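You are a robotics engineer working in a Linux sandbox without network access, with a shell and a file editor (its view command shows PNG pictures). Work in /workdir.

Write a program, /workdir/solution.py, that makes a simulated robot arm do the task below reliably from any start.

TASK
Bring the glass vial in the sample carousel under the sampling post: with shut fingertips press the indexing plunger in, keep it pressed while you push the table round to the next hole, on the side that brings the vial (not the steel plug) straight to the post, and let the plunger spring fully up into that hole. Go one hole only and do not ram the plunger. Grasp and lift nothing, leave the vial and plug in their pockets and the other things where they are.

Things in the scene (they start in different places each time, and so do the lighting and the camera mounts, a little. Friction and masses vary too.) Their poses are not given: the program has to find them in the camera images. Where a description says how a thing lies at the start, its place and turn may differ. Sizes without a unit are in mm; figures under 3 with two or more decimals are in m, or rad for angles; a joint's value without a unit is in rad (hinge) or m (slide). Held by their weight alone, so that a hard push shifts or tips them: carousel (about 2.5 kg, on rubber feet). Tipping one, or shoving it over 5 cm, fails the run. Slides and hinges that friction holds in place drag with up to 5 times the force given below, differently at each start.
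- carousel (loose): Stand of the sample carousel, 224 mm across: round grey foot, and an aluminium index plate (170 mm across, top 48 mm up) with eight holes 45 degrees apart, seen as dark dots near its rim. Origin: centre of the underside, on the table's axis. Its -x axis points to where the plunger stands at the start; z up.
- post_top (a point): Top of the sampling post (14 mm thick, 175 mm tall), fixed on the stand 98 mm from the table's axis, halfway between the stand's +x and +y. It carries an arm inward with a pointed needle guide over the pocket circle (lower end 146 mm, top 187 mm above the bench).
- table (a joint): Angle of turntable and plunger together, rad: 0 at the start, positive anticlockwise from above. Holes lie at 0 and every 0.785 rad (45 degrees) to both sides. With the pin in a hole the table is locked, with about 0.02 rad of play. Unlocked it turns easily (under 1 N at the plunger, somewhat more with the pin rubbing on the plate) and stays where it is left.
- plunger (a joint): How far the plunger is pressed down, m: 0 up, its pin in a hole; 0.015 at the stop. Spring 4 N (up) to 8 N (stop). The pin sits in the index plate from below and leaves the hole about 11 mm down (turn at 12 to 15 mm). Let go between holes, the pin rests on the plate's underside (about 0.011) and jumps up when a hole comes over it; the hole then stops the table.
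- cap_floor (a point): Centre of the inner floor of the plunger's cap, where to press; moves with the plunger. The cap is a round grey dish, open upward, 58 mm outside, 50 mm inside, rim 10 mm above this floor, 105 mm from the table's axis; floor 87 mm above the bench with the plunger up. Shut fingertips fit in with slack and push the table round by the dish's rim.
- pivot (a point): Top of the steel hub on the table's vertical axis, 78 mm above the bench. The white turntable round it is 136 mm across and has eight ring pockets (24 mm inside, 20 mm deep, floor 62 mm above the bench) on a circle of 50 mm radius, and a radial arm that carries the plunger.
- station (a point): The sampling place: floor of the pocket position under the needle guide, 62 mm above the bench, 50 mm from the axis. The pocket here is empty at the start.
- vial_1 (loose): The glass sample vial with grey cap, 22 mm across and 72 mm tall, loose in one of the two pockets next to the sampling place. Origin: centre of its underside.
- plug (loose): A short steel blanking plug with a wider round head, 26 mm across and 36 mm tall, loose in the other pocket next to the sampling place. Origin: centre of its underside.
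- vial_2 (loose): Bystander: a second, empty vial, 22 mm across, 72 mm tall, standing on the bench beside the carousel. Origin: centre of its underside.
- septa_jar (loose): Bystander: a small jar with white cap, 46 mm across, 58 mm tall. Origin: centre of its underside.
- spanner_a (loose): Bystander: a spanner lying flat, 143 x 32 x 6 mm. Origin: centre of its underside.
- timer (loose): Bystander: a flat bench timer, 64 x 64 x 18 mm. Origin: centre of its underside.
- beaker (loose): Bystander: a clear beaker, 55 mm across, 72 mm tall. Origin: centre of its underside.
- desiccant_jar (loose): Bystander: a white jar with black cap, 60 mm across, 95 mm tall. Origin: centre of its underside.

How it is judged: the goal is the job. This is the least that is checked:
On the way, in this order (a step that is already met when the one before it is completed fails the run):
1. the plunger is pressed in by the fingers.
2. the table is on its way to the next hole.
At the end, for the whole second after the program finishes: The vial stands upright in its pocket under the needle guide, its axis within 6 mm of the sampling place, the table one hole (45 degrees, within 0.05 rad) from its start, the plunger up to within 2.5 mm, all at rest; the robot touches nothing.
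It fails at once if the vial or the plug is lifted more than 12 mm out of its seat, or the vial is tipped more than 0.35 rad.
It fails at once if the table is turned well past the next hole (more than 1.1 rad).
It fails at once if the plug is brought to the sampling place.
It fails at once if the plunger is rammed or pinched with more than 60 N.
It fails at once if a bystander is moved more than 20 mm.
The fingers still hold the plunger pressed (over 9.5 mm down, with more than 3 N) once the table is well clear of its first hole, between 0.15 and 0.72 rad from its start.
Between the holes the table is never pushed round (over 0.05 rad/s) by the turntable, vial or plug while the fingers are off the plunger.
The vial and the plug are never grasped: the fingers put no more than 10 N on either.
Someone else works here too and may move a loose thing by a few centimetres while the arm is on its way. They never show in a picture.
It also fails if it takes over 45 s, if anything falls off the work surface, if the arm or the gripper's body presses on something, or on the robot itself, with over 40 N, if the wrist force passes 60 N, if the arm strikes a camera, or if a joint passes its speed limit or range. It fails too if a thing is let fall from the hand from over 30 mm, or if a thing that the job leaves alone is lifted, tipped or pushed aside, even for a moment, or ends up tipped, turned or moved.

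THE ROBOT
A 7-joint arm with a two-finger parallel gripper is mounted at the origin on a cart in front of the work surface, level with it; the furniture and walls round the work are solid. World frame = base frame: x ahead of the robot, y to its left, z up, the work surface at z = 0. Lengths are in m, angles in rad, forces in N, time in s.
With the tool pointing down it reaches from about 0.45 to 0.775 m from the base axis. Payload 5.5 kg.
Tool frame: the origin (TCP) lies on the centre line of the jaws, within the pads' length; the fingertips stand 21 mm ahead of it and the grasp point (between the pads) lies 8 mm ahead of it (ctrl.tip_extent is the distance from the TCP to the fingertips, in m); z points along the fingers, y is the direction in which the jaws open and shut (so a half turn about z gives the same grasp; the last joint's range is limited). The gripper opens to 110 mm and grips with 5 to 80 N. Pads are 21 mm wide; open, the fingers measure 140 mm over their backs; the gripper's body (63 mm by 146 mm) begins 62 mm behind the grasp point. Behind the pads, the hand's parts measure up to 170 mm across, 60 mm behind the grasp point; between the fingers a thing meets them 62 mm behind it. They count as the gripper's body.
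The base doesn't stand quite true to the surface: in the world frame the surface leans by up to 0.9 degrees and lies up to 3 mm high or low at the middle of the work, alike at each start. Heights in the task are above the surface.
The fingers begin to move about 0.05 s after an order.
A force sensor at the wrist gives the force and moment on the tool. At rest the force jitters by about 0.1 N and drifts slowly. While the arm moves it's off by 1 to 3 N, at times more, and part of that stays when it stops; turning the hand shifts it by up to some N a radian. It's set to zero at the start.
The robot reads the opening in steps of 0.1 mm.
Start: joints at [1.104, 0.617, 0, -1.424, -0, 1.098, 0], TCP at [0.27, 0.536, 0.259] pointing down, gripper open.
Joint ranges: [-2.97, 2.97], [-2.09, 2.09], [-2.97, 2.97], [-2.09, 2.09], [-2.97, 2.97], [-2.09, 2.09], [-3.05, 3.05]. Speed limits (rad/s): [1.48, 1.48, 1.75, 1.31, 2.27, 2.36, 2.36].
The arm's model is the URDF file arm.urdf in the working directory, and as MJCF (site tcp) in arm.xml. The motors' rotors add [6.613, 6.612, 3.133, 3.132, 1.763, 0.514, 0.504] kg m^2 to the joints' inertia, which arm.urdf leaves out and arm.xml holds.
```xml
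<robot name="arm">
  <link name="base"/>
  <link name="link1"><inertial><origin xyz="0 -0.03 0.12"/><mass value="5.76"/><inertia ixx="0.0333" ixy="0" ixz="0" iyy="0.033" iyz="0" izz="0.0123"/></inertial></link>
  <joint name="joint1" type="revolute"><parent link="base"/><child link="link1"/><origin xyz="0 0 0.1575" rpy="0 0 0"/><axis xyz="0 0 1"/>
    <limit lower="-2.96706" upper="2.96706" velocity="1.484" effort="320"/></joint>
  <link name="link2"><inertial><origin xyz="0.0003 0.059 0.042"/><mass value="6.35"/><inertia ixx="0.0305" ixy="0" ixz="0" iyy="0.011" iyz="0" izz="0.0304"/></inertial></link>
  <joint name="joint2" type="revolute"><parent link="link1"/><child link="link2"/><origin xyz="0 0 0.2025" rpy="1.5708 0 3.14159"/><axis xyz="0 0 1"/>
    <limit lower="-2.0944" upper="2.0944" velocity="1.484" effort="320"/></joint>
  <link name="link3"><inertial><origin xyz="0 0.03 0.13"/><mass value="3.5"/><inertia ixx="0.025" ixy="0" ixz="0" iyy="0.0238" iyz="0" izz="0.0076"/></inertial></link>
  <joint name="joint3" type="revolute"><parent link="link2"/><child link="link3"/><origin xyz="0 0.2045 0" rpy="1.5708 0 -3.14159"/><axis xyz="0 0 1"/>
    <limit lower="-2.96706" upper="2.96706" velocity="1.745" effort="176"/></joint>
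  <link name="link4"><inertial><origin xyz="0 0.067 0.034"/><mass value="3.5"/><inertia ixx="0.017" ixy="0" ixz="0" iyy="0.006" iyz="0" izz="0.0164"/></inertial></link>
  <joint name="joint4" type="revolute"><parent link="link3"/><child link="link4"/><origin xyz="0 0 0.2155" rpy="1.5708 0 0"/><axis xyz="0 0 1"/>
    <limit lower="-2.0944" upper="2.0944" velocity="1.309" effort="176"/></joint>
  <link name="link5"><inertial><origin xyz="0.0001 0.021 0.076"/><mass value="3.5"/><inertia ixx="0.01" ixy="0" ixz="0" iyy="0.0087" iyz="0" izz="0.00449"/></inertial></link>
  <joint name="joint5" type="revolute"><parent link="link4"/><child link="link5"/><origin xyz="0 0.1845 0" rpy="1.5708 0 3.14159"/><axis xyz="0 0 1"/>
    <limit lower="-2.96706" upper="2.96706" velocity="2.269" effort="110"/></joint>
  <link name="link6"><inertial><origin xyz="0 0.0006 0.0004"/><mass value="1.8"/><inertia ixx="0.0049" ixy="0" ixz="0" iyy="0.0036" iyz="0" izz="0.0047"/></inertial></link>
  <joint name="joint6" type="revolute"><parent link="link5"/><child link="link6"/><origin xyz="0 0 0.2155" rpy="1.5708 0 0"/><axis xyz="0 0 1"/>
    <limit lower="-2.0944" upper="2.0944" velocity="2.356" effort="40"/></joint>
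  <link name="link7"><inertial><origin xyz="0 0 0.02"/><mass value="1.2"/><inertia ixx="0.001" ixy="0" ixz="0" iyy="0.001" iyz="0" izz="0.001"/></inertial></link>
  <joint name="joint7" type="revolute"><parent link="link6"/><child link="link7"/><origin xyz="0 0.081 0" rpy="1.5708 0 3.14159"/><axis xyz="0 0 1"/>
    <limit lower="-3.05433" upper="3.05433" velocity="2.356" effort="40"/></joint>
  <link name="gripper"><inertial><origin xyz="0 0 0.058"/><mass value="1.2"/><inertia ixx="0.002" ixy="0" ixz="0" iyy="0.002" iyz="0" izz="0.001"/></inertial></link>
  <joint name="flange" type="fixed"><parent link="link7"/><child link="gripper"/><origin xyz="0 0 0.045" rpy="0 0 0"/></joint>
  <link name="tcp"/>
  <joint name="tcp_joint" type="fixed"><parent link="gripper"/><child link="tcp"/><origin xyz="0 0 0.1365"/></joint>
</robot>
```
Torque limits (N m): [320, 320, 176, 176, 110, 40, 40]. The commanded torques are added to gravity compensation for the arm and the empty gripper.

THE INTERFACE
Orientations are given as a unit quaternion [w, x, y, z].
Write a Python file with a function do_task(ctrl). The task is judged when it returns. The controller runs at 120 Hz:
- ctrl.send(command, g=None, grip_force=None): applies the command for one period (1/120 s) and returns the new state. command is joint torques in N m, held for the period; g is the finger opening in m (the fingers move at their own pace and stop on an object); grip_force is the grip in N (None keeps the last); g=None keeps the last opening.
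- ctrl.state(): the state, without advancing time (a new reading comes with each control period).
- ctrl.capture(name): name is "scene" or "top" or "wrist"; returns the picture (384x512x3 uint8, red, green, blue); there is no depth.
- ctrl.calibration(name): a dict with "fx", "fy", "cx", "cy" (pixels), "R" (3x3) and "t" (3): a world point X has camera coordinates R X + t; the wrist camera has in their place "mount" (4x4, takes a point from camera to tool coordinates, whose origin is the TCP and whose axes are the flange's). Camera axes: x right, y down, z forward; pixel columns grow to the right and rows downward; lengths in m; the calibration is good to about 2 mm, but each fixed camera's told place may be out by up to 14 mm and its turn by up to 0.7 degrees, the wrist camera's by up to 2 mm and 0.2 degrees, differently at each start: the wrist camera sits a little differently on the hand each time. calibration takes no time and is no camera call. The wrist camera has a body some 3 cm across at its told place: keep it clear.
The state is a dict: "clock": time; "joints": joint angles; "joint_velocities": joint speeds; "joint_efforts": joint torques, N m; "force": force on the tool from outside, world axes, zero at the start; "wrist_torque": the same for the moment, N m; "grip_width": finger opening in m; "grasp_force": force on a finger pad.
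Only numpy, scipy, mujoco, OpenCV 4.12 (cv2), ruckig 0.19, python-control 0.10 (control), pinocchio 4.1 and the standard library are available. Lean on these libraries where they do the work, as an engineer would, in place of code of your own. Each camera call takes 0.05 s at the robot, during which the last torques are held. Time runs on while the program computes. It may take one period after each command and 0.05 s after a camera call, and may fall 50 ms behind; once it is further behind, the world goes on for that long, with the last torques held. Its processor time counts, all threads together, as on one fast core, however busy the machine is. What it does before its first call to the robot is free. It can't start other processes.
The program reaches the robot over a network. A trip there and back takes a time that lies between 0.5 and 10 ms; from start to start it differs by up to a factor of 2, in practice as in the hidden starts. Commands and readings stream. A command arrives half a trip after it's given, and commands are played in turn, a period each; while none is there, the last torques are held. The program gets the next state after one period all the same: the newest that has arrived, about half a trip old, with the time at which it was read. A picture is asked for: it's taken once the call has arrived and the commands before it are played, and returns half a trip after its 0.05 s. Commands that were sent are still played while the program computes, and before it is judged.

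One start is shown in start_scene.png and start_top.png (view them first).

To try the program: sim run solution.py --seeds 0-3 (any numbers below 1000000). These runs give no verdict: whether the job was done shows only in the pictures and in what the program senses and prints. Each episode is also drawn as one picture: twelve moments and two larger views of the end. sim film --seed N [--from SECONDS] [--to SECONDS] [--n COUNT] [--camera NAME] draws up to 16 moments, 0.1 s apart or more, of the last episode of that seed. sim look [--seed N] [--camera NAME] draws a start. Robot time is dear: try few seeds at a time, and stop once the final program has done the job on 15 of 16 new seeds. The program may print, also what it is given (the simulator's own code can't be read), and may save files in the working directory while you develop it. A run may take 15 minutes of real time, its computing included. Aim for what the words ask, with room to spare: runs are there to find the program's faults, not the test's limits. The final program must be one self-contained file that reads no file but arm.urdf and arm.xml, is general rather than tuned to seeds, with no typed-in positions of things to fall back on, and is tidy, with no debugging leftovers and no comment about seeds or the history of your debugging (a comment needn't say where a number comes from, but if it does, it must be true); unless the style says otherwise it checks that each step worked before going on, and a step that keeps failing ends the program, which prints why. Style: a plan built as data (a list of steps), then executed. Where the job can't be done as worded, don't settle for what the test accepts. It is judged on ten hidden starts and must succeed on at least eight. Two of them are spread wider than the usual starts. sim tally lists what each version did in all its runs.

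View /workdir/start_scene.png

View /workdir/start_top.png

```bash
cd /workdir; ls -la; cat arm.xml; sim --help; nproc; python -V
```

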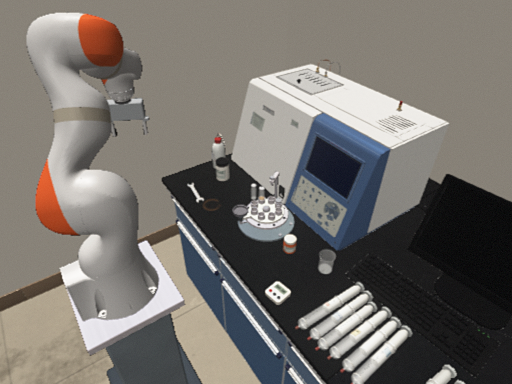

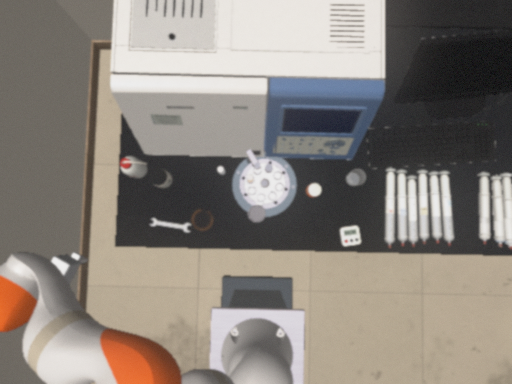

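```text
total 608
drwxr-xr-x  3 agent agent   4096 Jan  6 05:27 .
drwxr-xr-x 23 root  root    4096 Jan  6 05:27 ..
-rw-r--r--  1 agent agent   3287 Jan  1  1970 arm.urdf
-rw-r--r--  1 agent agent   2241 Jan  1  1970 arm.xml
drwxr-xr-x  2 agent agent   4096 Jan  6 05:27 pics
-rw-r--r--  1 agent agent 315552 Jan  1  1970 start_scene.png
-rw-r--r--  1 agent agent 278529 Jan  1  1970 start_top.png
<mujoco model="arm">
  <compiler angle="radian" eulerseq="XYZ"/>
  <worldbody>
    <body name="link1" pos="0 0 0.1575" euler="0 0 0">
      <joint name="joint1" axis="0 0 1" range="-2.96706 2.96706" armature="6.61"/>
      <inertial pos="0 -0.03 0.12" mass="5.76" fullinertia="0.0333 0.033 0.0123 0 0 0"/>
      <body name="link2" pos="0 0 0.2025" euler="1.5708 0 3.14159">
        <joint name="joint2" axis="0 0 1" range="-2.0944 2.0944" armature="6.61"/>
        <inertial pos="0.0003 0.059 0.042" mass="6.35" fullinertia="0.0305 0.011 0.0304 0 0 0"/>
        <body name="link3" pos="0 0.2045 0" euler="1.5708 0 -3.14159">
          <joint name="joint3" axis="0 0 1" range="-2.96706 2.96706" armature="3.13"/>
          <inertial pos="0 0.03 0.13" mass="3.5" fullinertia="0.025 0.0238 0.0076 0 0 0"/>
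          <body name="link4" pos="0 0 0.2155" euler="1.5708 0 0">
            <joint name="joint4" axis="0 0 1" range="-2.0944 2.0944" armature="3.13"/>
            <inertial pos="0 0.067 0.034" mass="3.5" fullinertia="0.017 0.006 0.0164 0 0 0"/>
            <body name="link5" pos="0 0.1845 0" euler="1.5708 0 3.14159">
              <joint name="joint5" axis="0 0 1" range="-2.96706 2.96706" armature="1.76"/>
              <inertial pos="0.0001 0.021 0.076" mass="3.5" fullinertia="0.01 0.0087 0.00449 0 0 0"/>
              <body name="link6" pos="0 0 0.2155" euler="1.5708 0 0">
                <joint name="joint6" axis="0 0 1" range="-2.0944 2.0944" armature="0.514"/>
                <inertial pos="0 0.0006 0.0004" mass="1.8" fullinertia="0.0049 0.0036 0.0047 0 0 0"/>
                <body name="link7" pos="0 0.081 0" euler="1.5708 0 3.14159">
                  <joint name="joint7" axis="0 0 1" range="-3.05433 3.05433" armature="0.504"/>
                  <inertial pos="0 0 0.02" mass="1.2" fullinertia="0.001 0.001 0.001 0 0 0"/>
                  <body name="gripper" pos="0 0 0.045" euler="0 0 0">
                    <inertial pos="0 0 0.058" mass="1.2" diaginertia="0.002 0.002 0.001"/>
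                    <site name="tcp" pos="0 0 0.1365"/>
                  </body>
                </body>
              </body>
            </body>
          </body>
        </body>
      </body>
    </body>
  </worldbody>
</mujoco>usage: sim [-h] {run,look,film,tally} ...

positional arguments:
  {run,look,film,tally}

options:
  -h, --help            show this help message and exit
4
Python 3.13.15
```

```bash
cd /workdir; sim run --help; sim look --help; sim film --help; sim tally; ls pics
```

```bash
cd /workdir; sim look --seed 0 --camera wrist; for s in 0 1 2 3 4 5; do sim look --seed $s --camera top; done; ls pics
```

```text
usage: sim run [-h] [--seeds SEEDS] [--film] program

positional arguments:
  program

options:
  -h, --help     show this help message and exit
  --seeds SEEDS
  --film
usage: sim look [-h] [--seed SEED] [--camera CAMERA]

options:
  -h, --help       show this help message and exit
  --seed SEED
  --camera CAMERA
usage: sim film [-h] [--seed SEED] [--from START] [--to STOP] [--n N]
                [--camera CAMERA]

options:
  -h, --help       show this help message and exit
  --seed SEED
  --from START
  --to STOP
  --n N
  --camera CAMERA
no runs yet
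```

```text
picture: /workdir/pics/look_1.png
picture: /workdir/pics/look_2.png
picture: /workdir/pics/look_3.png
picture: /workdir/pics/look_4.png
picture: /workdir/pics/look_5.png
picture: /workdir/pics/look_6.png
picture: /workdir/pics/look_7.png
look_1.png
look_2.png
look_3.png
look_4.png
look_5.png
look_6.png
look_7.png
```

```bash
cd /workdir; python -c "
import cv2,numpy as np
ims=[cv2.imread(f'pics/look_{i}.png') for i in range(2,8)]
print([i.shape for i in ims])
cv2.imwrite('pics/m.png',np.vstack([np.hstack(ims[:3]),np.hstack(ims[3:])]))"
```

View /workdir/pics/m.png

View /workdir/pics/look_1.png

```text
[(384, 512, 3), (384, 512, 3), (384, 512, 3), (384, 512, 3), (384, 512, 3), (384, 512, 3)]
```

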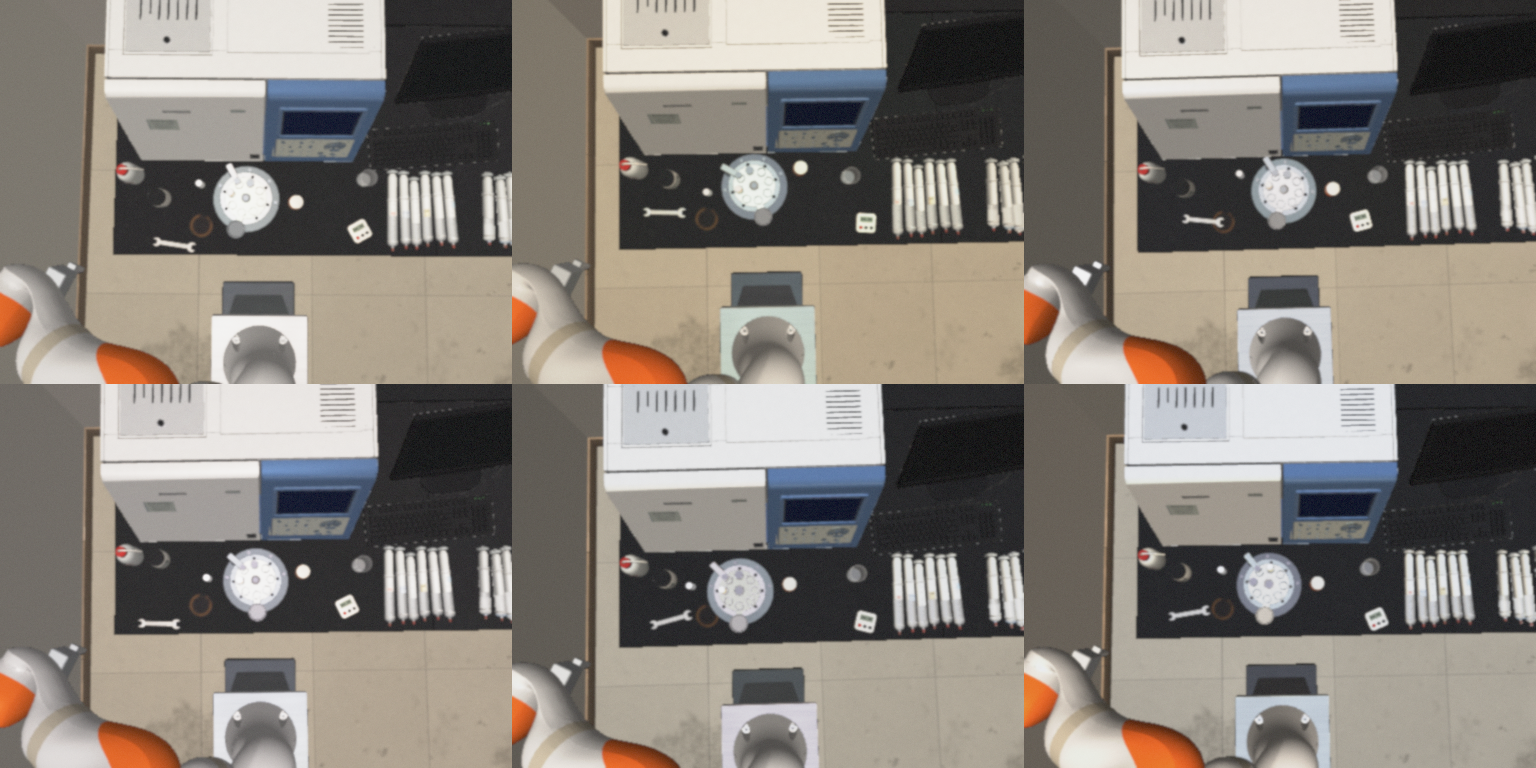

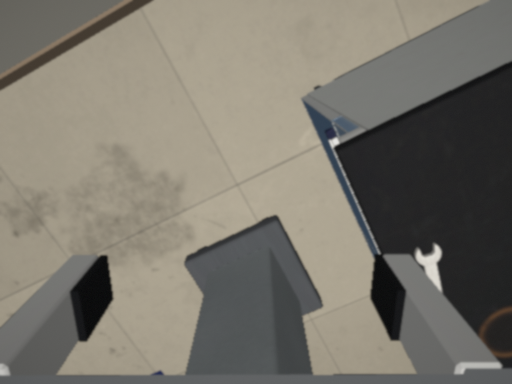

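```bash
cd /workdir; mkdir -p dev data; cat > dev/cal.py <<'E'
import numpy as np, pickle
def do_task(ctrl):
    np.set_printoptions(precision=4,suppress=True)
    c={n:ctrl.calibration(n) for n in ('scene','top','wrist')}
    print(c); print(ctrl.state(), ctrl.tip_extent, [a for a in dir(ctrl) if a[0]!='_'])
    im={n:ctrl.capture(n) for n in c}
    pickle.dump((c,im),open('data/cal.pkl','wb'))
    for i in range(10):
        s=ctrl.send(np.zeros(7)); print(s['clock'],s['joints'],s['joint_velocities'],s['joint_efforts'])
E
sim run dev/cal.py --seeds 0; ls data
```

```text
seed 0: ran (1.56 s)
  peaks (forces smoothed over 0.04 s; joint_speed as a share of its limit): {'wrist_N': 0.46, 'joint_speed': 0.01}
  printed:
    {'scene': {'fx': 360.83758755498843, 'fy': 360.83758755498843, 'cx': 255.03318435636987, 'cy': 193.28655249668986, 'R': array([[ 0.7929, -0.6085, -0.0318],
           [-0.4054, -0.4878, -0.7731],
           [ 0.4549,  0.6259, -0.6334]]), 't': array([-0.4341,  0.3112,  1.1876])}, 'top': {'fx': 419.8756374583867, 'fy': 419.8756374583867, 'cx': 256.3126491111353, 'cy': 189.47805921089025, 'R': array([[-0.003 , -1.    , -0.0076],
           [-0.9965,  0.0036, -0.0839],
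           [ 0.0839,  0.0073, -0.9964]]), 't': array([0.015 , 0.5779, 1.3967])}, 'wrist': {'fx': 370.69070526851857, 'fy': 370.69070526851857, 'cx': 256.7209754382224, 'cy': 192.39903558832958, 'mount': array([[ 0.0011,  0.9484,  0.317 , -0.0828],
           [-1.    ,  0.0013, -0.0005, -0.0085],
           [-0.0009, -0.317 ,  0.9484, -0.1174],
           [ 0.    ,  0.    ,  0.    ,  1.    ]])}}
    {'clock': 0.0, 'joints': array([ 1.104 ,  0.6179,  0.    , -1.4248,  0.    ,  1.0983,  0.    ]), 'joint_velocities': array([-0.0012, -0.0005, -0.001 , -0.    ,  0.0005,  0.0018,  0.0002]), 'joint_efforts': array([  0.0436, -60.5882,  -0.4241,  24.5404,  -0.634 ,   0.0384,
             0.0613]), 'force': array([0., 0., 0.]), 'wrist_torque': array([-0.0023, -0.0015, -0.0034]), 'grasp_force': 0.0, 'grip_width': 0.11048400000000001} 0.021 ['IKError', 'calibration', 'capture', 'send', 'state', 'tip_extent']
    0.175 [ 1.104   0.6179  0.     -1.4248  0.      1.0983  0.    ] [-0.0002  0.0011 -0.0001 -0.0004  0.     -0.0001  0.0009] [  0.048  -60.6218  -0.4456  24.5191  -0.675    0.0036   0.0873]
    0.1833 [ 1.104   0.6179  0.     -1.4248  0.      1.0983  0.    ] [ 0.0004  0.     -0.0005 -0.0012  0.0002 -0.0004 -0.0001] [  0.0546 -60.6134  -0.3708  24.4891  -0.5919  -0.0038  -0.0053]
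    0.1917 [ 1.104   0.6179  0.     -1.4248  0.      1.0983 -0.    ] [-0.0001 -0.0014  0.0008 -0.0002  0.0006  0.0001 -0.0002] [  0.1117 -60.6588  -0.4658  24.5016  -0.7196  -0.0005   0.0387]
    0.2 [ 1.104   0.6179  0.     -1.4248  0.      1.0983  0.    ] [0.0001 0.0007 0.0007 0.0005 0.0011 0.0003 0.0006] [  0.0932 -60.5323  -0.4808  24.4414  -0.6494   0.0788   0.0807]
    0.2083 [ 1.104   0.6179  0.     -1.4248  0.      1.0983  0.    ] [ 0.0003  0.0013 -0.0004 -0.0002  0.0003 -0.0003  0.    ] [  0.1369 -60.5605  -0.4658  24.5018  -0.6713  -0.0077   0.0338]
    0.2167 [ 1.104   0.6179  0.     -1.4248  0.      1.0983 -0.    ] [-0.0005  0.0007  0.0008  0.0005  0.0011  0.001  -0.0004] [  0.0767 -60.6865  -0.3873  24.5703  -0.6263  -0.0183   0.0443]
    0.225 [ 1.104   0.6179  0.     -1.4248  0.      1.0983  0.    ] [-0.0006 -0.0009 -0.0001 -0.0005 -0.0008  0.0004 -0.0002] [  0.0458 -60.6238  -0.4577  24.6173  -0.6609   0.0743  -0.0713]
    0.2333 [ 1.104   0.6179  0.     -1.4248  0.      1.0983 -0.    ] [ 0.      0.0001  0.0008  0.0007 -0.0005 -0.001   0.0002] [  0.0567 -60.5953  -0.3664  24.5894  -0.6201   0.0416   0.1365]
    0.2417 [ 1.104   0.6179  0.     -1.4248  0.      1.0983 -0.    ] [-0.0007 -0.0001  0.0004 -0.0004 -0.001  -0.0002  0.0003] [  0.2031 -60.5879  -0.4721  24.4961  -0.6116  -0.041    0.0107]
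    0.25 [ 1.104   0.6179  0.     -1.4248  0.      1.0983 -0.    ] [-0.0005 -0.      0.0003 -0.0001 -0.0001 -0.0001 -0.0004] [  0.0456 -60.534   -0.544   24.5032  -0.6016   0.1382   0.0321]
seed 0 drawn, picture: /workdir/pics/film_1_0.png
1 run
cal.pkl
```

```bash
cd /workdir; cat > dev/base.py <<'E'
import cv2, mujoco, numpy as np, pickle, time
from ruckig import InputParameter, Ruckig, Trajectory
from scipy.spatial.transform import Rotation
DT=1/120
class Arm:
    def __init__(s,ctrl):
        s.m=mujoco.MjModel.from_xml_path('arm.xml'); s.m.opt.gravity[:]=0; s.d=mujoco.MjData(s.m)
        s.ctrl=ctrl; s.s=ctrl.state(); s.q=np.array(s.s['joints']); s.I=np.zeros(7); s.log=[]
    def fk(s,q):
        s.d.qpos[:]=q; mujoco.mj_kinematics(s.m,s.d); mujoco.mj_comPos(s.m,s.d)
        return s.d.site_xpos[0].copy(), s.d.site_xmat[0].reshape(3,3).copy()
    def jac(s):
        J=np.zeros((6,7)); mujoco.mj_jacSite(s.m,s.d,J[:3],J[3:],0); return J
    def ik(s,p,R,q):
        q=q.copy(); fr=[0,1,3,4,5,6]
        for _ in range(100):
            p0,R0=s.fk(q); e=np.r_[p-p0,Rotation.from_matrix(R@R0.T).as_rotvec()]
            if np.abs(e).max()<1e-6: break
            dq=np.linalg.solve(s.jac()[:,fr],e); q[fr]+=dq*min(1,0.3/np.abs(dq).max())
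        return q
    def step(s,q,v,a,g=None):
        qm,vm=s.s['joints'],s.s['joint_velocities']
        s.d.qpos[:]=qm; s.d.qvel[:]=v; mujoco.mj_forward(s.m,s.d)
        M=np.zeros((7,7)); mujoco.mj_fullM(s.m,M,s.d.qM) if hasattr(s.d,'qM') else mujoco.mj_fullM(s.m,s.d,M)
        e=q-qm; w=18
        s.I+=M@e*w*w*3*DT
        tau=M@(a+w*w*e+1.8*w*(v-vm))+s.d.qfrc_bias+s.I
        s.s=s.ctrl.send(tau,g); s.q=q
        s.log.append(np.r_[s.s['clock'],q,v,a,qm,vm,tau,s.s['force']])
    def move(s,q,g=None):
        i=InputParameter(7); i.current_position=list(s.q); i.target_position=list(q)
        i.max_velocity=[.9]*7; i.max_acceleration=[2]*7; i.max_jerk=[10]*7
        t=Trajectory(7); Ruckig(7).calculate(i,t)
        for x in np.arange(DT,t.duration+0.35,DT):
            s.step(*map(np.array,t.at_time(min(x,t.duration))),g=g)
def tool(yaw,tilt=0):
    return Rotation.from_euler('ZY',[yaw,np.pi-tilt]).as_matrix()
def coarse(im,c):
    px=0.003; xs=np.arange(0.25,0.95,px); ys=np.arange(-0.5,0.5,px)
    X,Y=np.meshgrid(xs,ys,indexing='ij'); P=np.stack([X,Y,0*X+0.012],-1)@np.array(c['R']).T+c['t']
    u=(c['fx']*P[...,0]/P[...,2]+c['cx']).astype('f4'); v=(c['fy']*P[...,1]/P[...,2]+c['cy']).astype('f4')
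    g=cv2.GaussianBlur(cv2.remap(cv2.cvtColor(im,cv2.COLOR_RGB2GRAY),u,v,cv2.INTER_LINEAR).astype('f4'),(0,0),1)
    gx=cv2.Sobel(g,-1,0,1)/8; gy=cv2.Sobel(g,-1,1,0)/8; n=np.hypot(gx,gy)+4
    k=np.arange(-42,43)*px; A,B=np.meshgrid(k,k,indexing='ij'); r=np.hypot(A,B)+1e-9; w=np.exp(-.5*((r-.112)/.003)**2); w/=w.sum()
    sc=-cv2.filter2D(gx/n,-1,w*A/r)-cv2.filter2D(gy/n,-1,w*B/r)
    i,j=np.unravel_index(sc.argmax(),sc.shape); return np.array([xs[i],ys[j]]),sc.max()
E
cat dev/base.py > dev/g1.py; cat >> dev/g1.py <<'E'
def do_task(ctrl):
    a=Arm(ctrl); cal={n:ctrl.calibration(n) for n in ('scene','top','wrist')}
    top=ctrl.capture('top'); sc=ctrl.capture('scene'); c,s=coarse(top,cal['top']); print(c,s); shots=[]
    def shot():
        p,R=a.fk(a.s['joints']); shots.append((ctrl.capture('wrist'),p,R))
    mt=np.array(cal['wrist']['mount'])
    R=tool(0,0.17); a.move(a.ik(np.r_[c,0.38]-R@mt[:3,3],R,a.q)); shot()
    c,s=coarse(ctrl.capture('top'),cal['top']) if 0 else (c,s)
    a.move(a.q,g=0); a.move(a.q); a.move(a.q); shot()
    R=tool(-0.26); a.move(a.ik(np.r_[c[0]-0.105,c[1],0.23],R,a.q)); shot()
    a.move(a.ik(np.r_[c[0]-0.105,c[1],0.17],R,a.q)); shot()
    pickle.dump(dict(cal=cal,top=top,scene=sc,shots=shots,log=np.array(a.log),c=c),open('data/g1_%d.pkl'%(time.time()*10),'wb'))
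E
python - <<'E'
import sys; sys.path.insert(0,'dev')
from base import *
c,im=pickle.load(open('data/cal.pkl','rb')); print(coarse(im['top'],c['top']))
class C:
    def state(s): return dict(joints=np.array([1.104,0.617,0,-1.424,0,1.098,0]),joint_velocities=np.zeros(7),clock=0,force=np.zeros(3))
    def send(s,*a): return s.state()
a=Arm(C()); print(a.fk(a.q), tool(1.104)); a.step(a.q,a.q*0,a.q*0)
print(a.ik(np.array([.44,0,.17]),tool(-.26),a.q)); print(mujoco.__version__)
E
```

```text
(array([0.547, 0.049]), np.float32(0.77718854))
(array([0.27014225, 0.53605673, 0.25883146]), array([[-4.50026493e-01, -8.93014446e-01,  1.16380850e-03],
       [-8.93011448e-01,  4.50027998e-01,  2.31379317e-03],
       [-2.58999713e-03,  1.97391162e-06, -9.99996646e-01]])) [[-4.50027673e-01 -8.93014610e-01  5.51124949e-17]
 [-8.93014610e-01  4.50027673e-01  1.09362748e-16]
 [-1.22464680e-16  6.16297582e-33 -1.00000000e+00]]
Traceback (most recent call last):
  File "<stdin>", line 7, in <module>
  File "/workdir/dev/base.py", line 24, in step
    M=np.zeros((7,7)); mujoco.mj_fullM(s.m,M,s.d.qM) if hasattr(s.d,'qM') else mujoco.mj_fullM(s.m,s.d,M)
                       ~~~~~~~~~~~~~~~^^^^^^^^^^^^^^
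TypeError: mj_fullM(): incompatible function arguments. The following argument types are supported:
    1. (m: mujoco._structs.MjModel, d: mujoco._structs.MjData, dst: typing.Annotated[numpy.typing.NDArray[numpy.float64], "[m, n]", "flags.writeable", "flags.c_contiguous"]) -> None

Invoked with: <mujoco._structs.MjModel object at 0x7f21ddd5c7f0>, array([[0., 0., 0., 0., 0., 0., 0.],
       [0., 0., 0., 0., 0., 0., 0.],
       [0., 0., 0., 0., 0., 0., 0.],
       [0., 0., 0., 0., 0., 0., 0.],
       [0., 0., 0., 0., 0., 0., 0.],
       [0., 0., 0., 0., 0., 0., 0.],
       [0., 0., 0., 0., 0., 0., 0.]]), array([ 9.46842907e+00,  1.03023949e+01,  1.20080834e-02,  4.26025963e+00,
        4.93514591e-02,  1.65627511e+00,  4.26587634e+00, -3.93647657e-03,
       -1.19233569e+00,  1.21420162e-02,  1.81536248e+00, -1.88587464e-02,
        1.50997146e-01,  2.33281631e-02,  1.77833328e-01,  5.74569048e-01,
       -3.75437131e-07, -1.23061421e-01, -6.42296839e-09,  5.75241443e-03,
        2.63944629e-07,  5.06000000e-01, -7.34641021e-09,  9.10759981e-04,
        6.55593796e-10, -1.62823014e-03,  1.13060527e-08, -1.99999329e-03])
```

```bash
cd /workdir; sed -i "s/mujoco.mj_fullM(s.m,M,s.d.qM) if hasattr(s.d,'qM') else //" dev/base.py dev/g1.py; sim run dev/g1.py --seeds 0-1; ls data
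```

```text
seed 0: ran (7.11 s)
  peaks (forces smoothed over 0.04 s; joint_speed as a share of its limit): {'wrist_N': 3.06, 'joint_speed': 0.61}
  printed:
    [0.547 0.049] 0.7764767
seed 1: ran (7.08 s)
  peaks (forces smoothed over 0.04 s; joint_speed as a share of its limit): {'wrist_N': 2.99, 'joint_speed': 0.61}
  printed:
    [0.541 0.052] 0.69868624
seed 0 drawn, picture: /workdir/pics/film_3_0.png
seed 1 drawn, picture: /workdir/pics/film_3_1.png
2 run
cal.pkl
g1_17992134398.pkl
g1_17992134400.pkl
```

```bash
cd /workdir; python - <<'E'
import pickle,glob,cv2,numpy as np
np.set_printoptions(precision=3,suppress=True,linewidth=150)
rows=[]
for f in sorted(glob.glob('data/g1_*')):
    d=pickle.load(open(f,'rb')); rows.append(np.hstack([s[0] for s in d['shots']]))
    L=d['log']; q,v,a,qm,vm,tau=[L[:,1+7*i:8+7*i] for i in range(6)]
    print(d['cal']['wrist']['mount'])
    for k in range(0,len(L),25): print(L[k,0].round(2),(q-qm)[k]*1e3,tau[k],L[k,-3:])
    print(np.unique(np.diff(L[:,0]).round(4),return_counts=True))
cv2.imwrite('pics/m.png',np.vstack(rows)[...,::-1])
E
```

View /workdir/pics/m.png

View /workdir/pics/film_3_0.png

```text
[[ 0.001  0.948  0.317 -0.083]
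 [-1.     0.001 -0.    -0.008]
 [-0.001 -0.317  0.948 -0.117]
 [ 0.     0.     0.     1.   ]]
0.12 [-0.001 -0.001  0.    -0.001 -0.001 -0.001  0.001] [-0.681 -0.815 -0.299 -0.411 -0.23  -0.056  0.04 ] [ 0.071  0.148 -0.003]
0.32 [-0.143 -0.014  0.005 -0.154 -0.026 -0.164  0.06 ] [-19.823  -5.94   -3.414  -7.292  -0.374  -0.472   0.026] [-2.158  2.456  0.941]
0.53 [-0.279 -0.134  0.226 -0.207  0.042 -0.398  0.115] [-20.504  -1.658  -3.051  -1.076  -0.322  -0.06    0.04 ] [-3.524  3.352  0.736]
0.74 [-0.408 -0.125  0.316 -0.253  0.04  -0.277  0.08 ] [-3.941 -1.466  0.597 -1.653  0.041  0.049  0.041] [ 0.47   1.447 -1.452]
0.95 [-0.437 -0.042  0.145 -0.1    0.006 -0.111  0.032] [-2.53  -1.325  0.604 -1.645  0.058  0.045  0.045] [ 0.72   0.091 -0.043]
1.16 [-0.195 -0.013  0.042 -0.031  0.01  -0.048 -0.004] [-2.791 -1.791  0.534 -1.53   0.05   0.019  0.044] [-1.142 -0.867 -1.547]
1.37 [ 0.047 -0.003 -0.005  0.006  0.023 -0.029 -0.035] [13.136 -1.163  2.814 -1.291  0.199 -0.036  0.02 ] [ 0.794 -1.748  0.954]
1.58 [ 0.247  0.018 -0.159  0.104 -0.031  0.008  0.005] [14.983  2.105  2.569  5.202  0.186  0.119  0.033] [-2.205 -1.792 -1.466]
1.78 [ 0.456  0.003 -0.255  0.12  -0.03   0.253 -0.065] [ 3.638  3.57   0.574  1.506  0.837  0.149 -0.211] [-1.926 -0.532 -0.079]
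1.99 [ 0.482  0.14  -0.167  0.24   0.027  0.417 -0.124] [ 0.341  0.197  0.05   0.131  0.034 -0.009 -0.011] [-1.683  0.134 -0.216]
2.25 [ 0.187  0.035 -0.076  0.192  0.002  0.085 -0.017] [ 0.189 -0.181 -0.185  0.046  0.036 -0.019  0.02 ] [-1.632  0.079 -0.414]
2.46 [ 0.095  0.059 -0.017  0.068  0.008  0.11  -0.025] [ 0.057  0.268 -0.019 -0.023  0.039  0.005 -0.005] [-1.738  0.149 -0.165]
2.67 [ 0.039  0.035  0.012 -0.003  0.028  0.049 -0.022] [ 0.012  0.268  0.002 -0.046  0.039  0.002  0.   ] [-1.632  0.126 -0.12 ]
2.88 [ 0.017 -0.    -0.005  0.01   0.008  0.029 -0.025] [ 0.106  0.007 -0.012 -0.165  0.036  0.006 -0.006] [-1.679  0.149 -0.271]
3.08 [-0.016 -0.007  0.006 -0.022 -0.011 -0.001 -0.009] [-0.06   0.112 -0.063  0.026  0.042 -0.02  -0.003] [-1.522  0.035 -0.225]
3.35 [-0.058 -0.093 -0.031 -0.155  0.025  0.083  0.131] [-3.956  4.116 -0.568 -2.573  0.74   0.368  0.269] [-1.322  0.309  0.808]
3.56 [-0.008  0.025  0.012  0.044  0.009  0.111  0.216] [-0.272  0.782  0.025 -0.198  0.048  0.298  1.11 ] [-1.73  -0.145 -0.418]
3.77 [-0.015  0.067  0.013  0.032  0.045  0.226  0.482] [-0.288 -0.058 -0.063 -0.039  0.127  0.085  0.134] [-1.367  0.446 -0.384]
3.98 [-0.014  0.001  0.018  0.007  0.009  0.093  0.223] [ 0.085 -0.251  0.102  0.297  0.051 -0.355 -0.893] [-2.565  0.351 -0.924]
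4.18 [ 0.009 -0.006  0.011  0.018 -0.022 -0.064 -0.292] [ 0.584 -0.912  0.115  0.41  -0.105 -0.048 -0.04 ] [-1.604  0.027 -0.123]
4.39 [ 0.026 -0.026  0.006 -0.036 -0.039 -0.24  -0.399] [-0.077 -0.251  0.005  0.076 -0.071 -0.012 -0.005] [-1.69   0.138  0.084]
4.65 [ 0.051 -0.05   0.04   0.065  0.042 -0.201 -0.187] [ 0.335  6.037  0.062 -2.834 -0.02  -0.277 -0.013] [-1.    -0.108  1.3  ]
4.86 [ 0.005  0.021 -0.026 -0.032 -0.037 -0.281 -0.088] [-0.169  3.375 -0.029 -0.229 -0.015 -0.814 -0.005] [-1.818  0.436  0.495]
5.07 [ 0.028  0.103 -0.022 -0.06  -0.014 -0.351  0.005] [ 0.443  0.7   -0.002 -0.306  0.009  0.341  0.007] [-1.776 -0.098  0.184]
5.28 [-0.02   0.014 -0.002  0.023 -0.006 -0.086 -0.009] [ 0.126 -9.089 -0.066  3.142 -0.005  0.38  -0.002] [-1.923 -0.042 -1.396]
5.48 [ 0.    -0.067 -0.02  -0.005 -0.007  0.355 -0.006] [-0.181 -0.106 -0.079  0.054 -0.05   0.021 -0.013] [-1.721  0.362 -0.015]
5.69 [ 0.001 -0.105  0.009  0.011 -0.004  0.243 -0.004] [ 0.192  0.022 -0.005 -0.025  0.06   0.005  0.016] [-1.732  0.067  0.252]
(array([0.008, 0.008, 0.058, 0.067]), array([434, 217,   2,   1]))
[[ 0.001  0.948  0.317 -0.083]
 [-1.     0.001 -0.    -0.008]
 [-0.001 -0.317  0.948 -0.117]
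 [ 0.     0.     0.     1.   ]]
0.12 [-0.001 -0.001  0.    -0.001 -0.001 -0.001  0.001] [-0.508 -0.706  0.019 -0.285 -0.21  -0.077  0.045] [ 0.113 -0.     0.002]
0.32 [-0.377 -0.003  0.036 -0.352 -0.002 -0.205 -0.096] [-20.554  -3.917  -3.484  -6.939  -0.368  -0.378  -0.011] [-2.262  2.722  1.273]
0.53 [-0.165 -0.086  0.216  0.027  0.015 -0.239  0.112] [-19.934  -1.305  -2.659  -1.188  -0.323  -0.026   0.071] [-1.906  2.699 -1.772]
0.74 [-0.123 -0.104  0.306 -0.254  0.057 -0.286  0.072] [-2.855 -1.287  0.557 -1.64  -0.043  0.046  0.039] [-0.572 -0.231  0.133]
0.95 [-0.47  -0.051  0.168 -0.092  0.023 -0.158  0.023] [-2.957 -1.986  0.578 -1.363  0.067  0.028  0.058] [ 1.295 -1.01  -0.728]
1.16 [-0.258 -0.013  0.044 -0.029  0.02  -0.06   0.019] [-2.918 -1.516  0.523 -1.341  0.028  0.042  0.048] [ 2.877 -0.308  0.044]
1.37 [ 0.199 -0.016 -0.015 -0.007  0.013 -0.007  0.006] [13.092 -1.045  2.967 -1.453  0.164 -0.042  0.041] [ 2.562 -1.369 -0.537]
1.58 [ 0.147  0.01  -0.182  0.285 -0.049  0.052  0.014] [15.18   0.596  2.597  4.947  0.153  0.095  0.021] [ 0.664 -3.42  -0.593]
1.78 [ 0.191 -0.054 -0.229 -0.148 -0.006  0.11  -0.176] [ 3.717  3.172  0.598  1.401  0.772  0.167 -0.217] [ 0.914 -1.886  0.038]
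1.99 [ 0.505  0.102 -0.174  0.23  -0.017  0.375 -0.093] [ 0.379 -0.111 -0.056  0.159  0.016 -0.003 -0.005] [ 1.655 -1.103  0.089]
2.27 [ 0.275  0.069 -0.013  0.145  0.05   0.14  -0.031] [ 0.603 -0.493  0.173  0.055  0.17  -0.044  0.036] [ 1.612 -1.316  0.192]
2.48 [ 0.119  0.045 -0.015  0.094  0.015  0.091 -0.049] [ 0.012 -0.022 -0.037  0.106  0.032  0.009 -0.024] [ 1.595 -1.206 -0.012]
2.68 [ 0.045  0.028 -0.02   0.042 -0.021  0.068 -0.028] [ 0.197  0.074 -0.011  0.07  -0.003  0.004 -0.014] [ 1.583 -1.394  0.099]
2.89 [ 0.008  0.009 -0.006 -0.008 -0.013  0.044 -0.012] [ 0.024  0.095  0.063 -0.063 -0.032  0.015 -0.004] [ 1.657 -1.48   0.14 ]
3.1 [ 0.003  0.004  0.002 -0.011 -0.003 -0.012  0.001] [ 0.034 -0.12  -0.111  0.005  0.087  0.02   0.005] [ 1.777 -1.09   0.183]
3.37 [-0.032  0.006 -0.037 -0.06   0.108  0.102  0.056] [-3.557  3.652 -0.67  -2.294  0.773  0.357  0.223] [ 2.11  -0.993  1.054]
3.58 [-0.011 -0.041  0.004  0.029 -0.033  0.008  0.4  ] [-0.211  0.271  0.022 -0.212  0.117  0.28   1.121] [ 1.876 -1.712  0.086]
3.78 [0.024 0.021 0.03  0.007 0.036 0.231 0.206] [ 0.125  0.198  0.102 -0.143  0.026  0.103  0.127] [ 1.765 -2.072  0.619]
3.99 [-0.01   0.017  0.017 -0.004  0.011  0.006  0.048] [ 0.031 -0.069 -0.107  0.025  0.024 -0.307 -0.917] [ 1.426 -1.324  0.382]
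4.2 [ 0.138 -0.134 -0.003  0.124 -0.1    0.098  0.048] [ 1.905 -1.789  0.342  1.416 -0.152 -0.085 -0.063] [ 1.319 -2.127 -0.377]
4.41 [-0.024 -0.008 -0.002  0.011 -0.024 -0.188 -0.423] [ 0.159  0.128  0.119 -0.024 -0.072  0.013 -0.014] [ 1.834 -1.612  0.025]
4.68 [ 0.039  0.181  0.019 -0.137 -0.037 -0.181 -0.253] [ 0.037  6.857 -0.033 -3.455  0.028 -0.226 -0.004] [ 2.035 -1.951  0.675]
4.88 [ 0.033 -0.19  -0.013  0.079 -0.019 -0.289 -0.068] [ 0.392  3.638  0.051 -0.272  0.048 -0.753  0.029] [ 1.487 -2.336  0.745]
5.09 [-0.011  0.084 -0.    -0.047 -0.012 -0.113 -0.019] [ 0.17   0.878  0.297 -0.336  0.069  0.357  0.01 ] [ 1.631 -1.698 -0.493]
5.3 [ 0.014 -0.077  0.012  0.089  0.009 -0.248 -0.009] [-0.062 -8.312 -0.039  3.337 -0.012  0.32   0.013] [ 1.499 -2.071 -1.743]
5.51 [-0.017  0.07  -0.004 -0.054 -0.001  0.207  0.002] [-0.062 -0.577  0.021  0.189 -0.017  0.012  0.015] [ 1.575 -1.925  0.09 ]
5.72 [ 0.01  -0.116  0.024  0.04   0.016  0.258 -0.007] [-0.008  0.163  0.035 -0.164 -0.026 -0.003 -0.007] [ 1.611 -1.914 -0.364]
(array([0.008, 0.008, 0.067, 0.067, 0.075]), array([434, 217,   1,   1,   1]))
```

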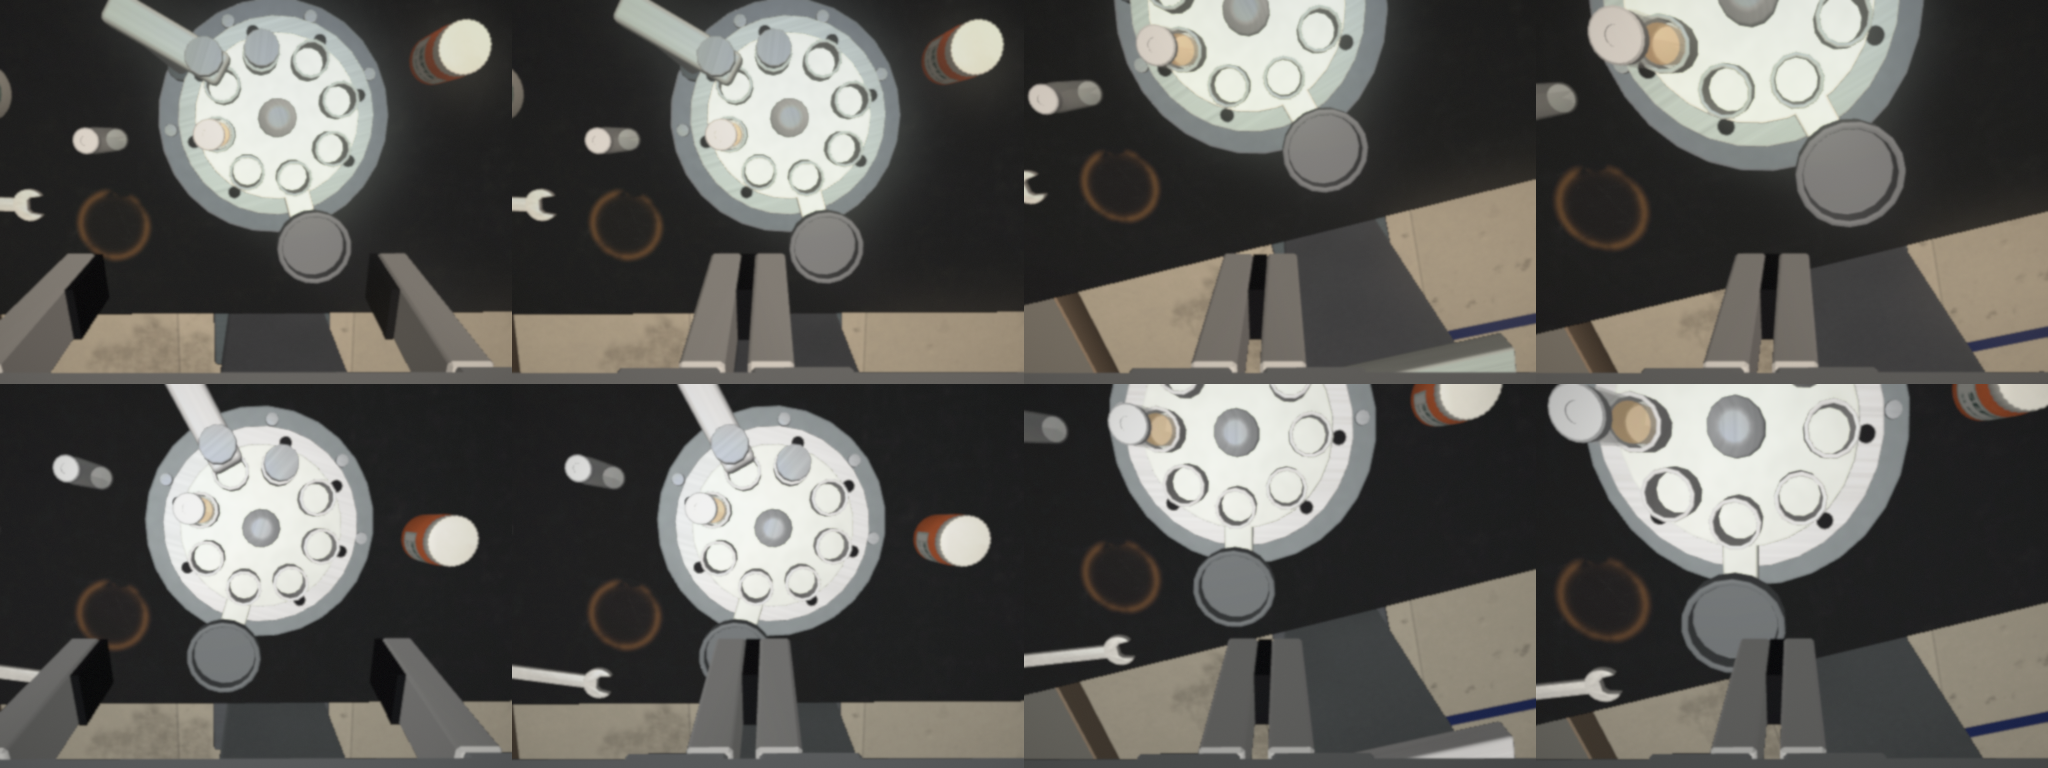

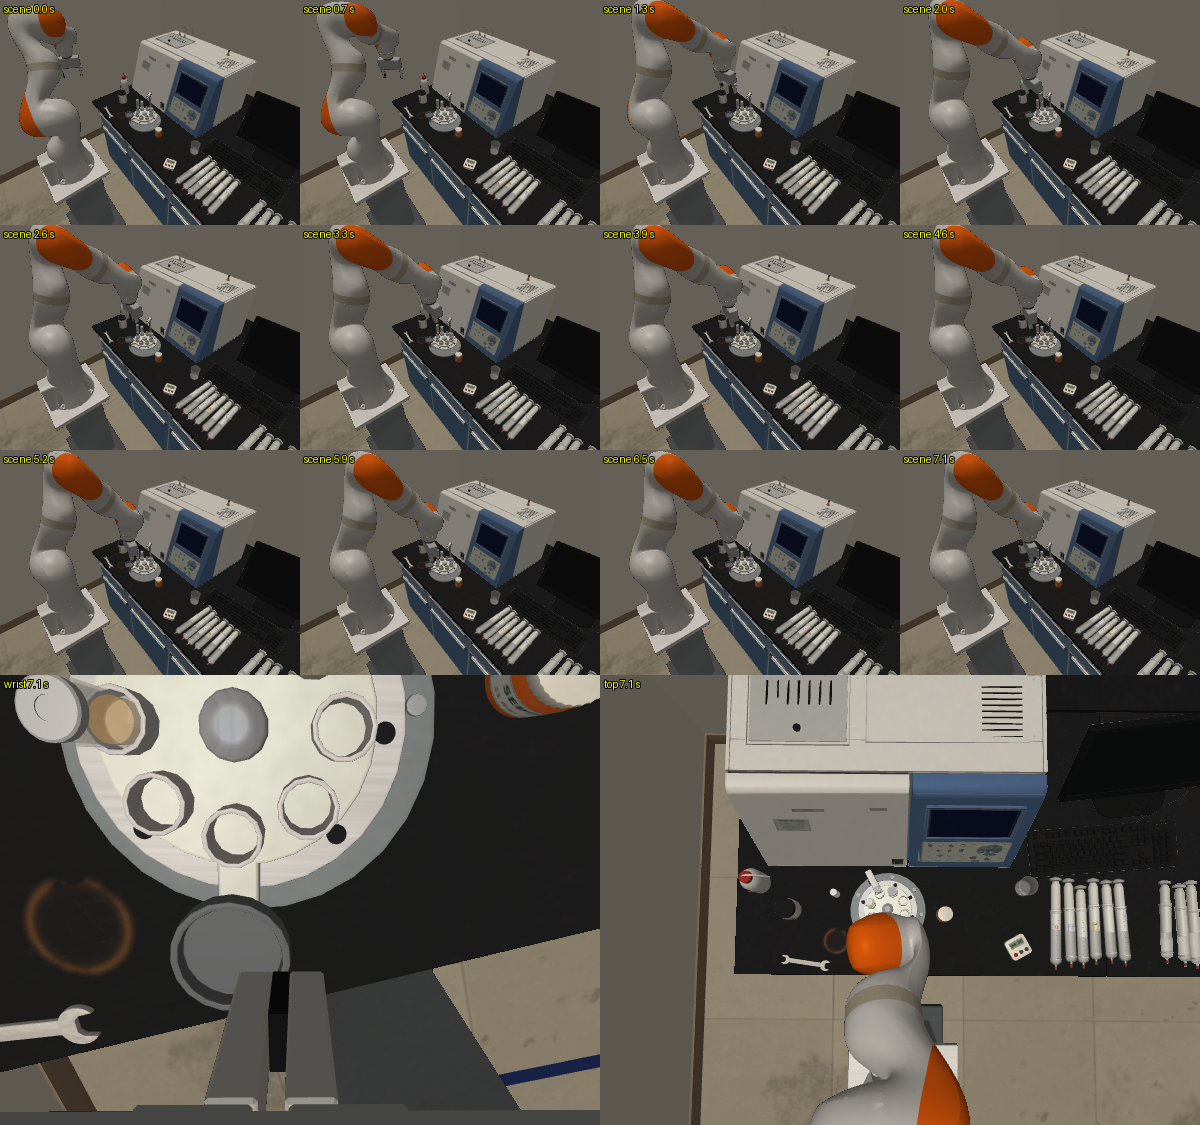

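```bash
cd /workdir; python - <<'E'
import pickle,glob,cv2,numpy as np
rows=[]
for f in sorted(glob.glob('data/g1_*')):
    d=pickle.load(open(f,'rb'))
    rows.append(np.hstack([cv2.resize(d['shots'][0][0][:320,100:420],None,fx=3,fy=3,interpolation=cv2.INTER_CUBIC),cv2.resize(d['shots'][3][0][:320,60:380],None,fx=3,fy=3,interpolation=cv2.INTER_CUBIC)]))
cv2.imwrite('pics/m.png',np.vstack(rows)[...,::-1])
E
```

View /workdir/pics/m.png

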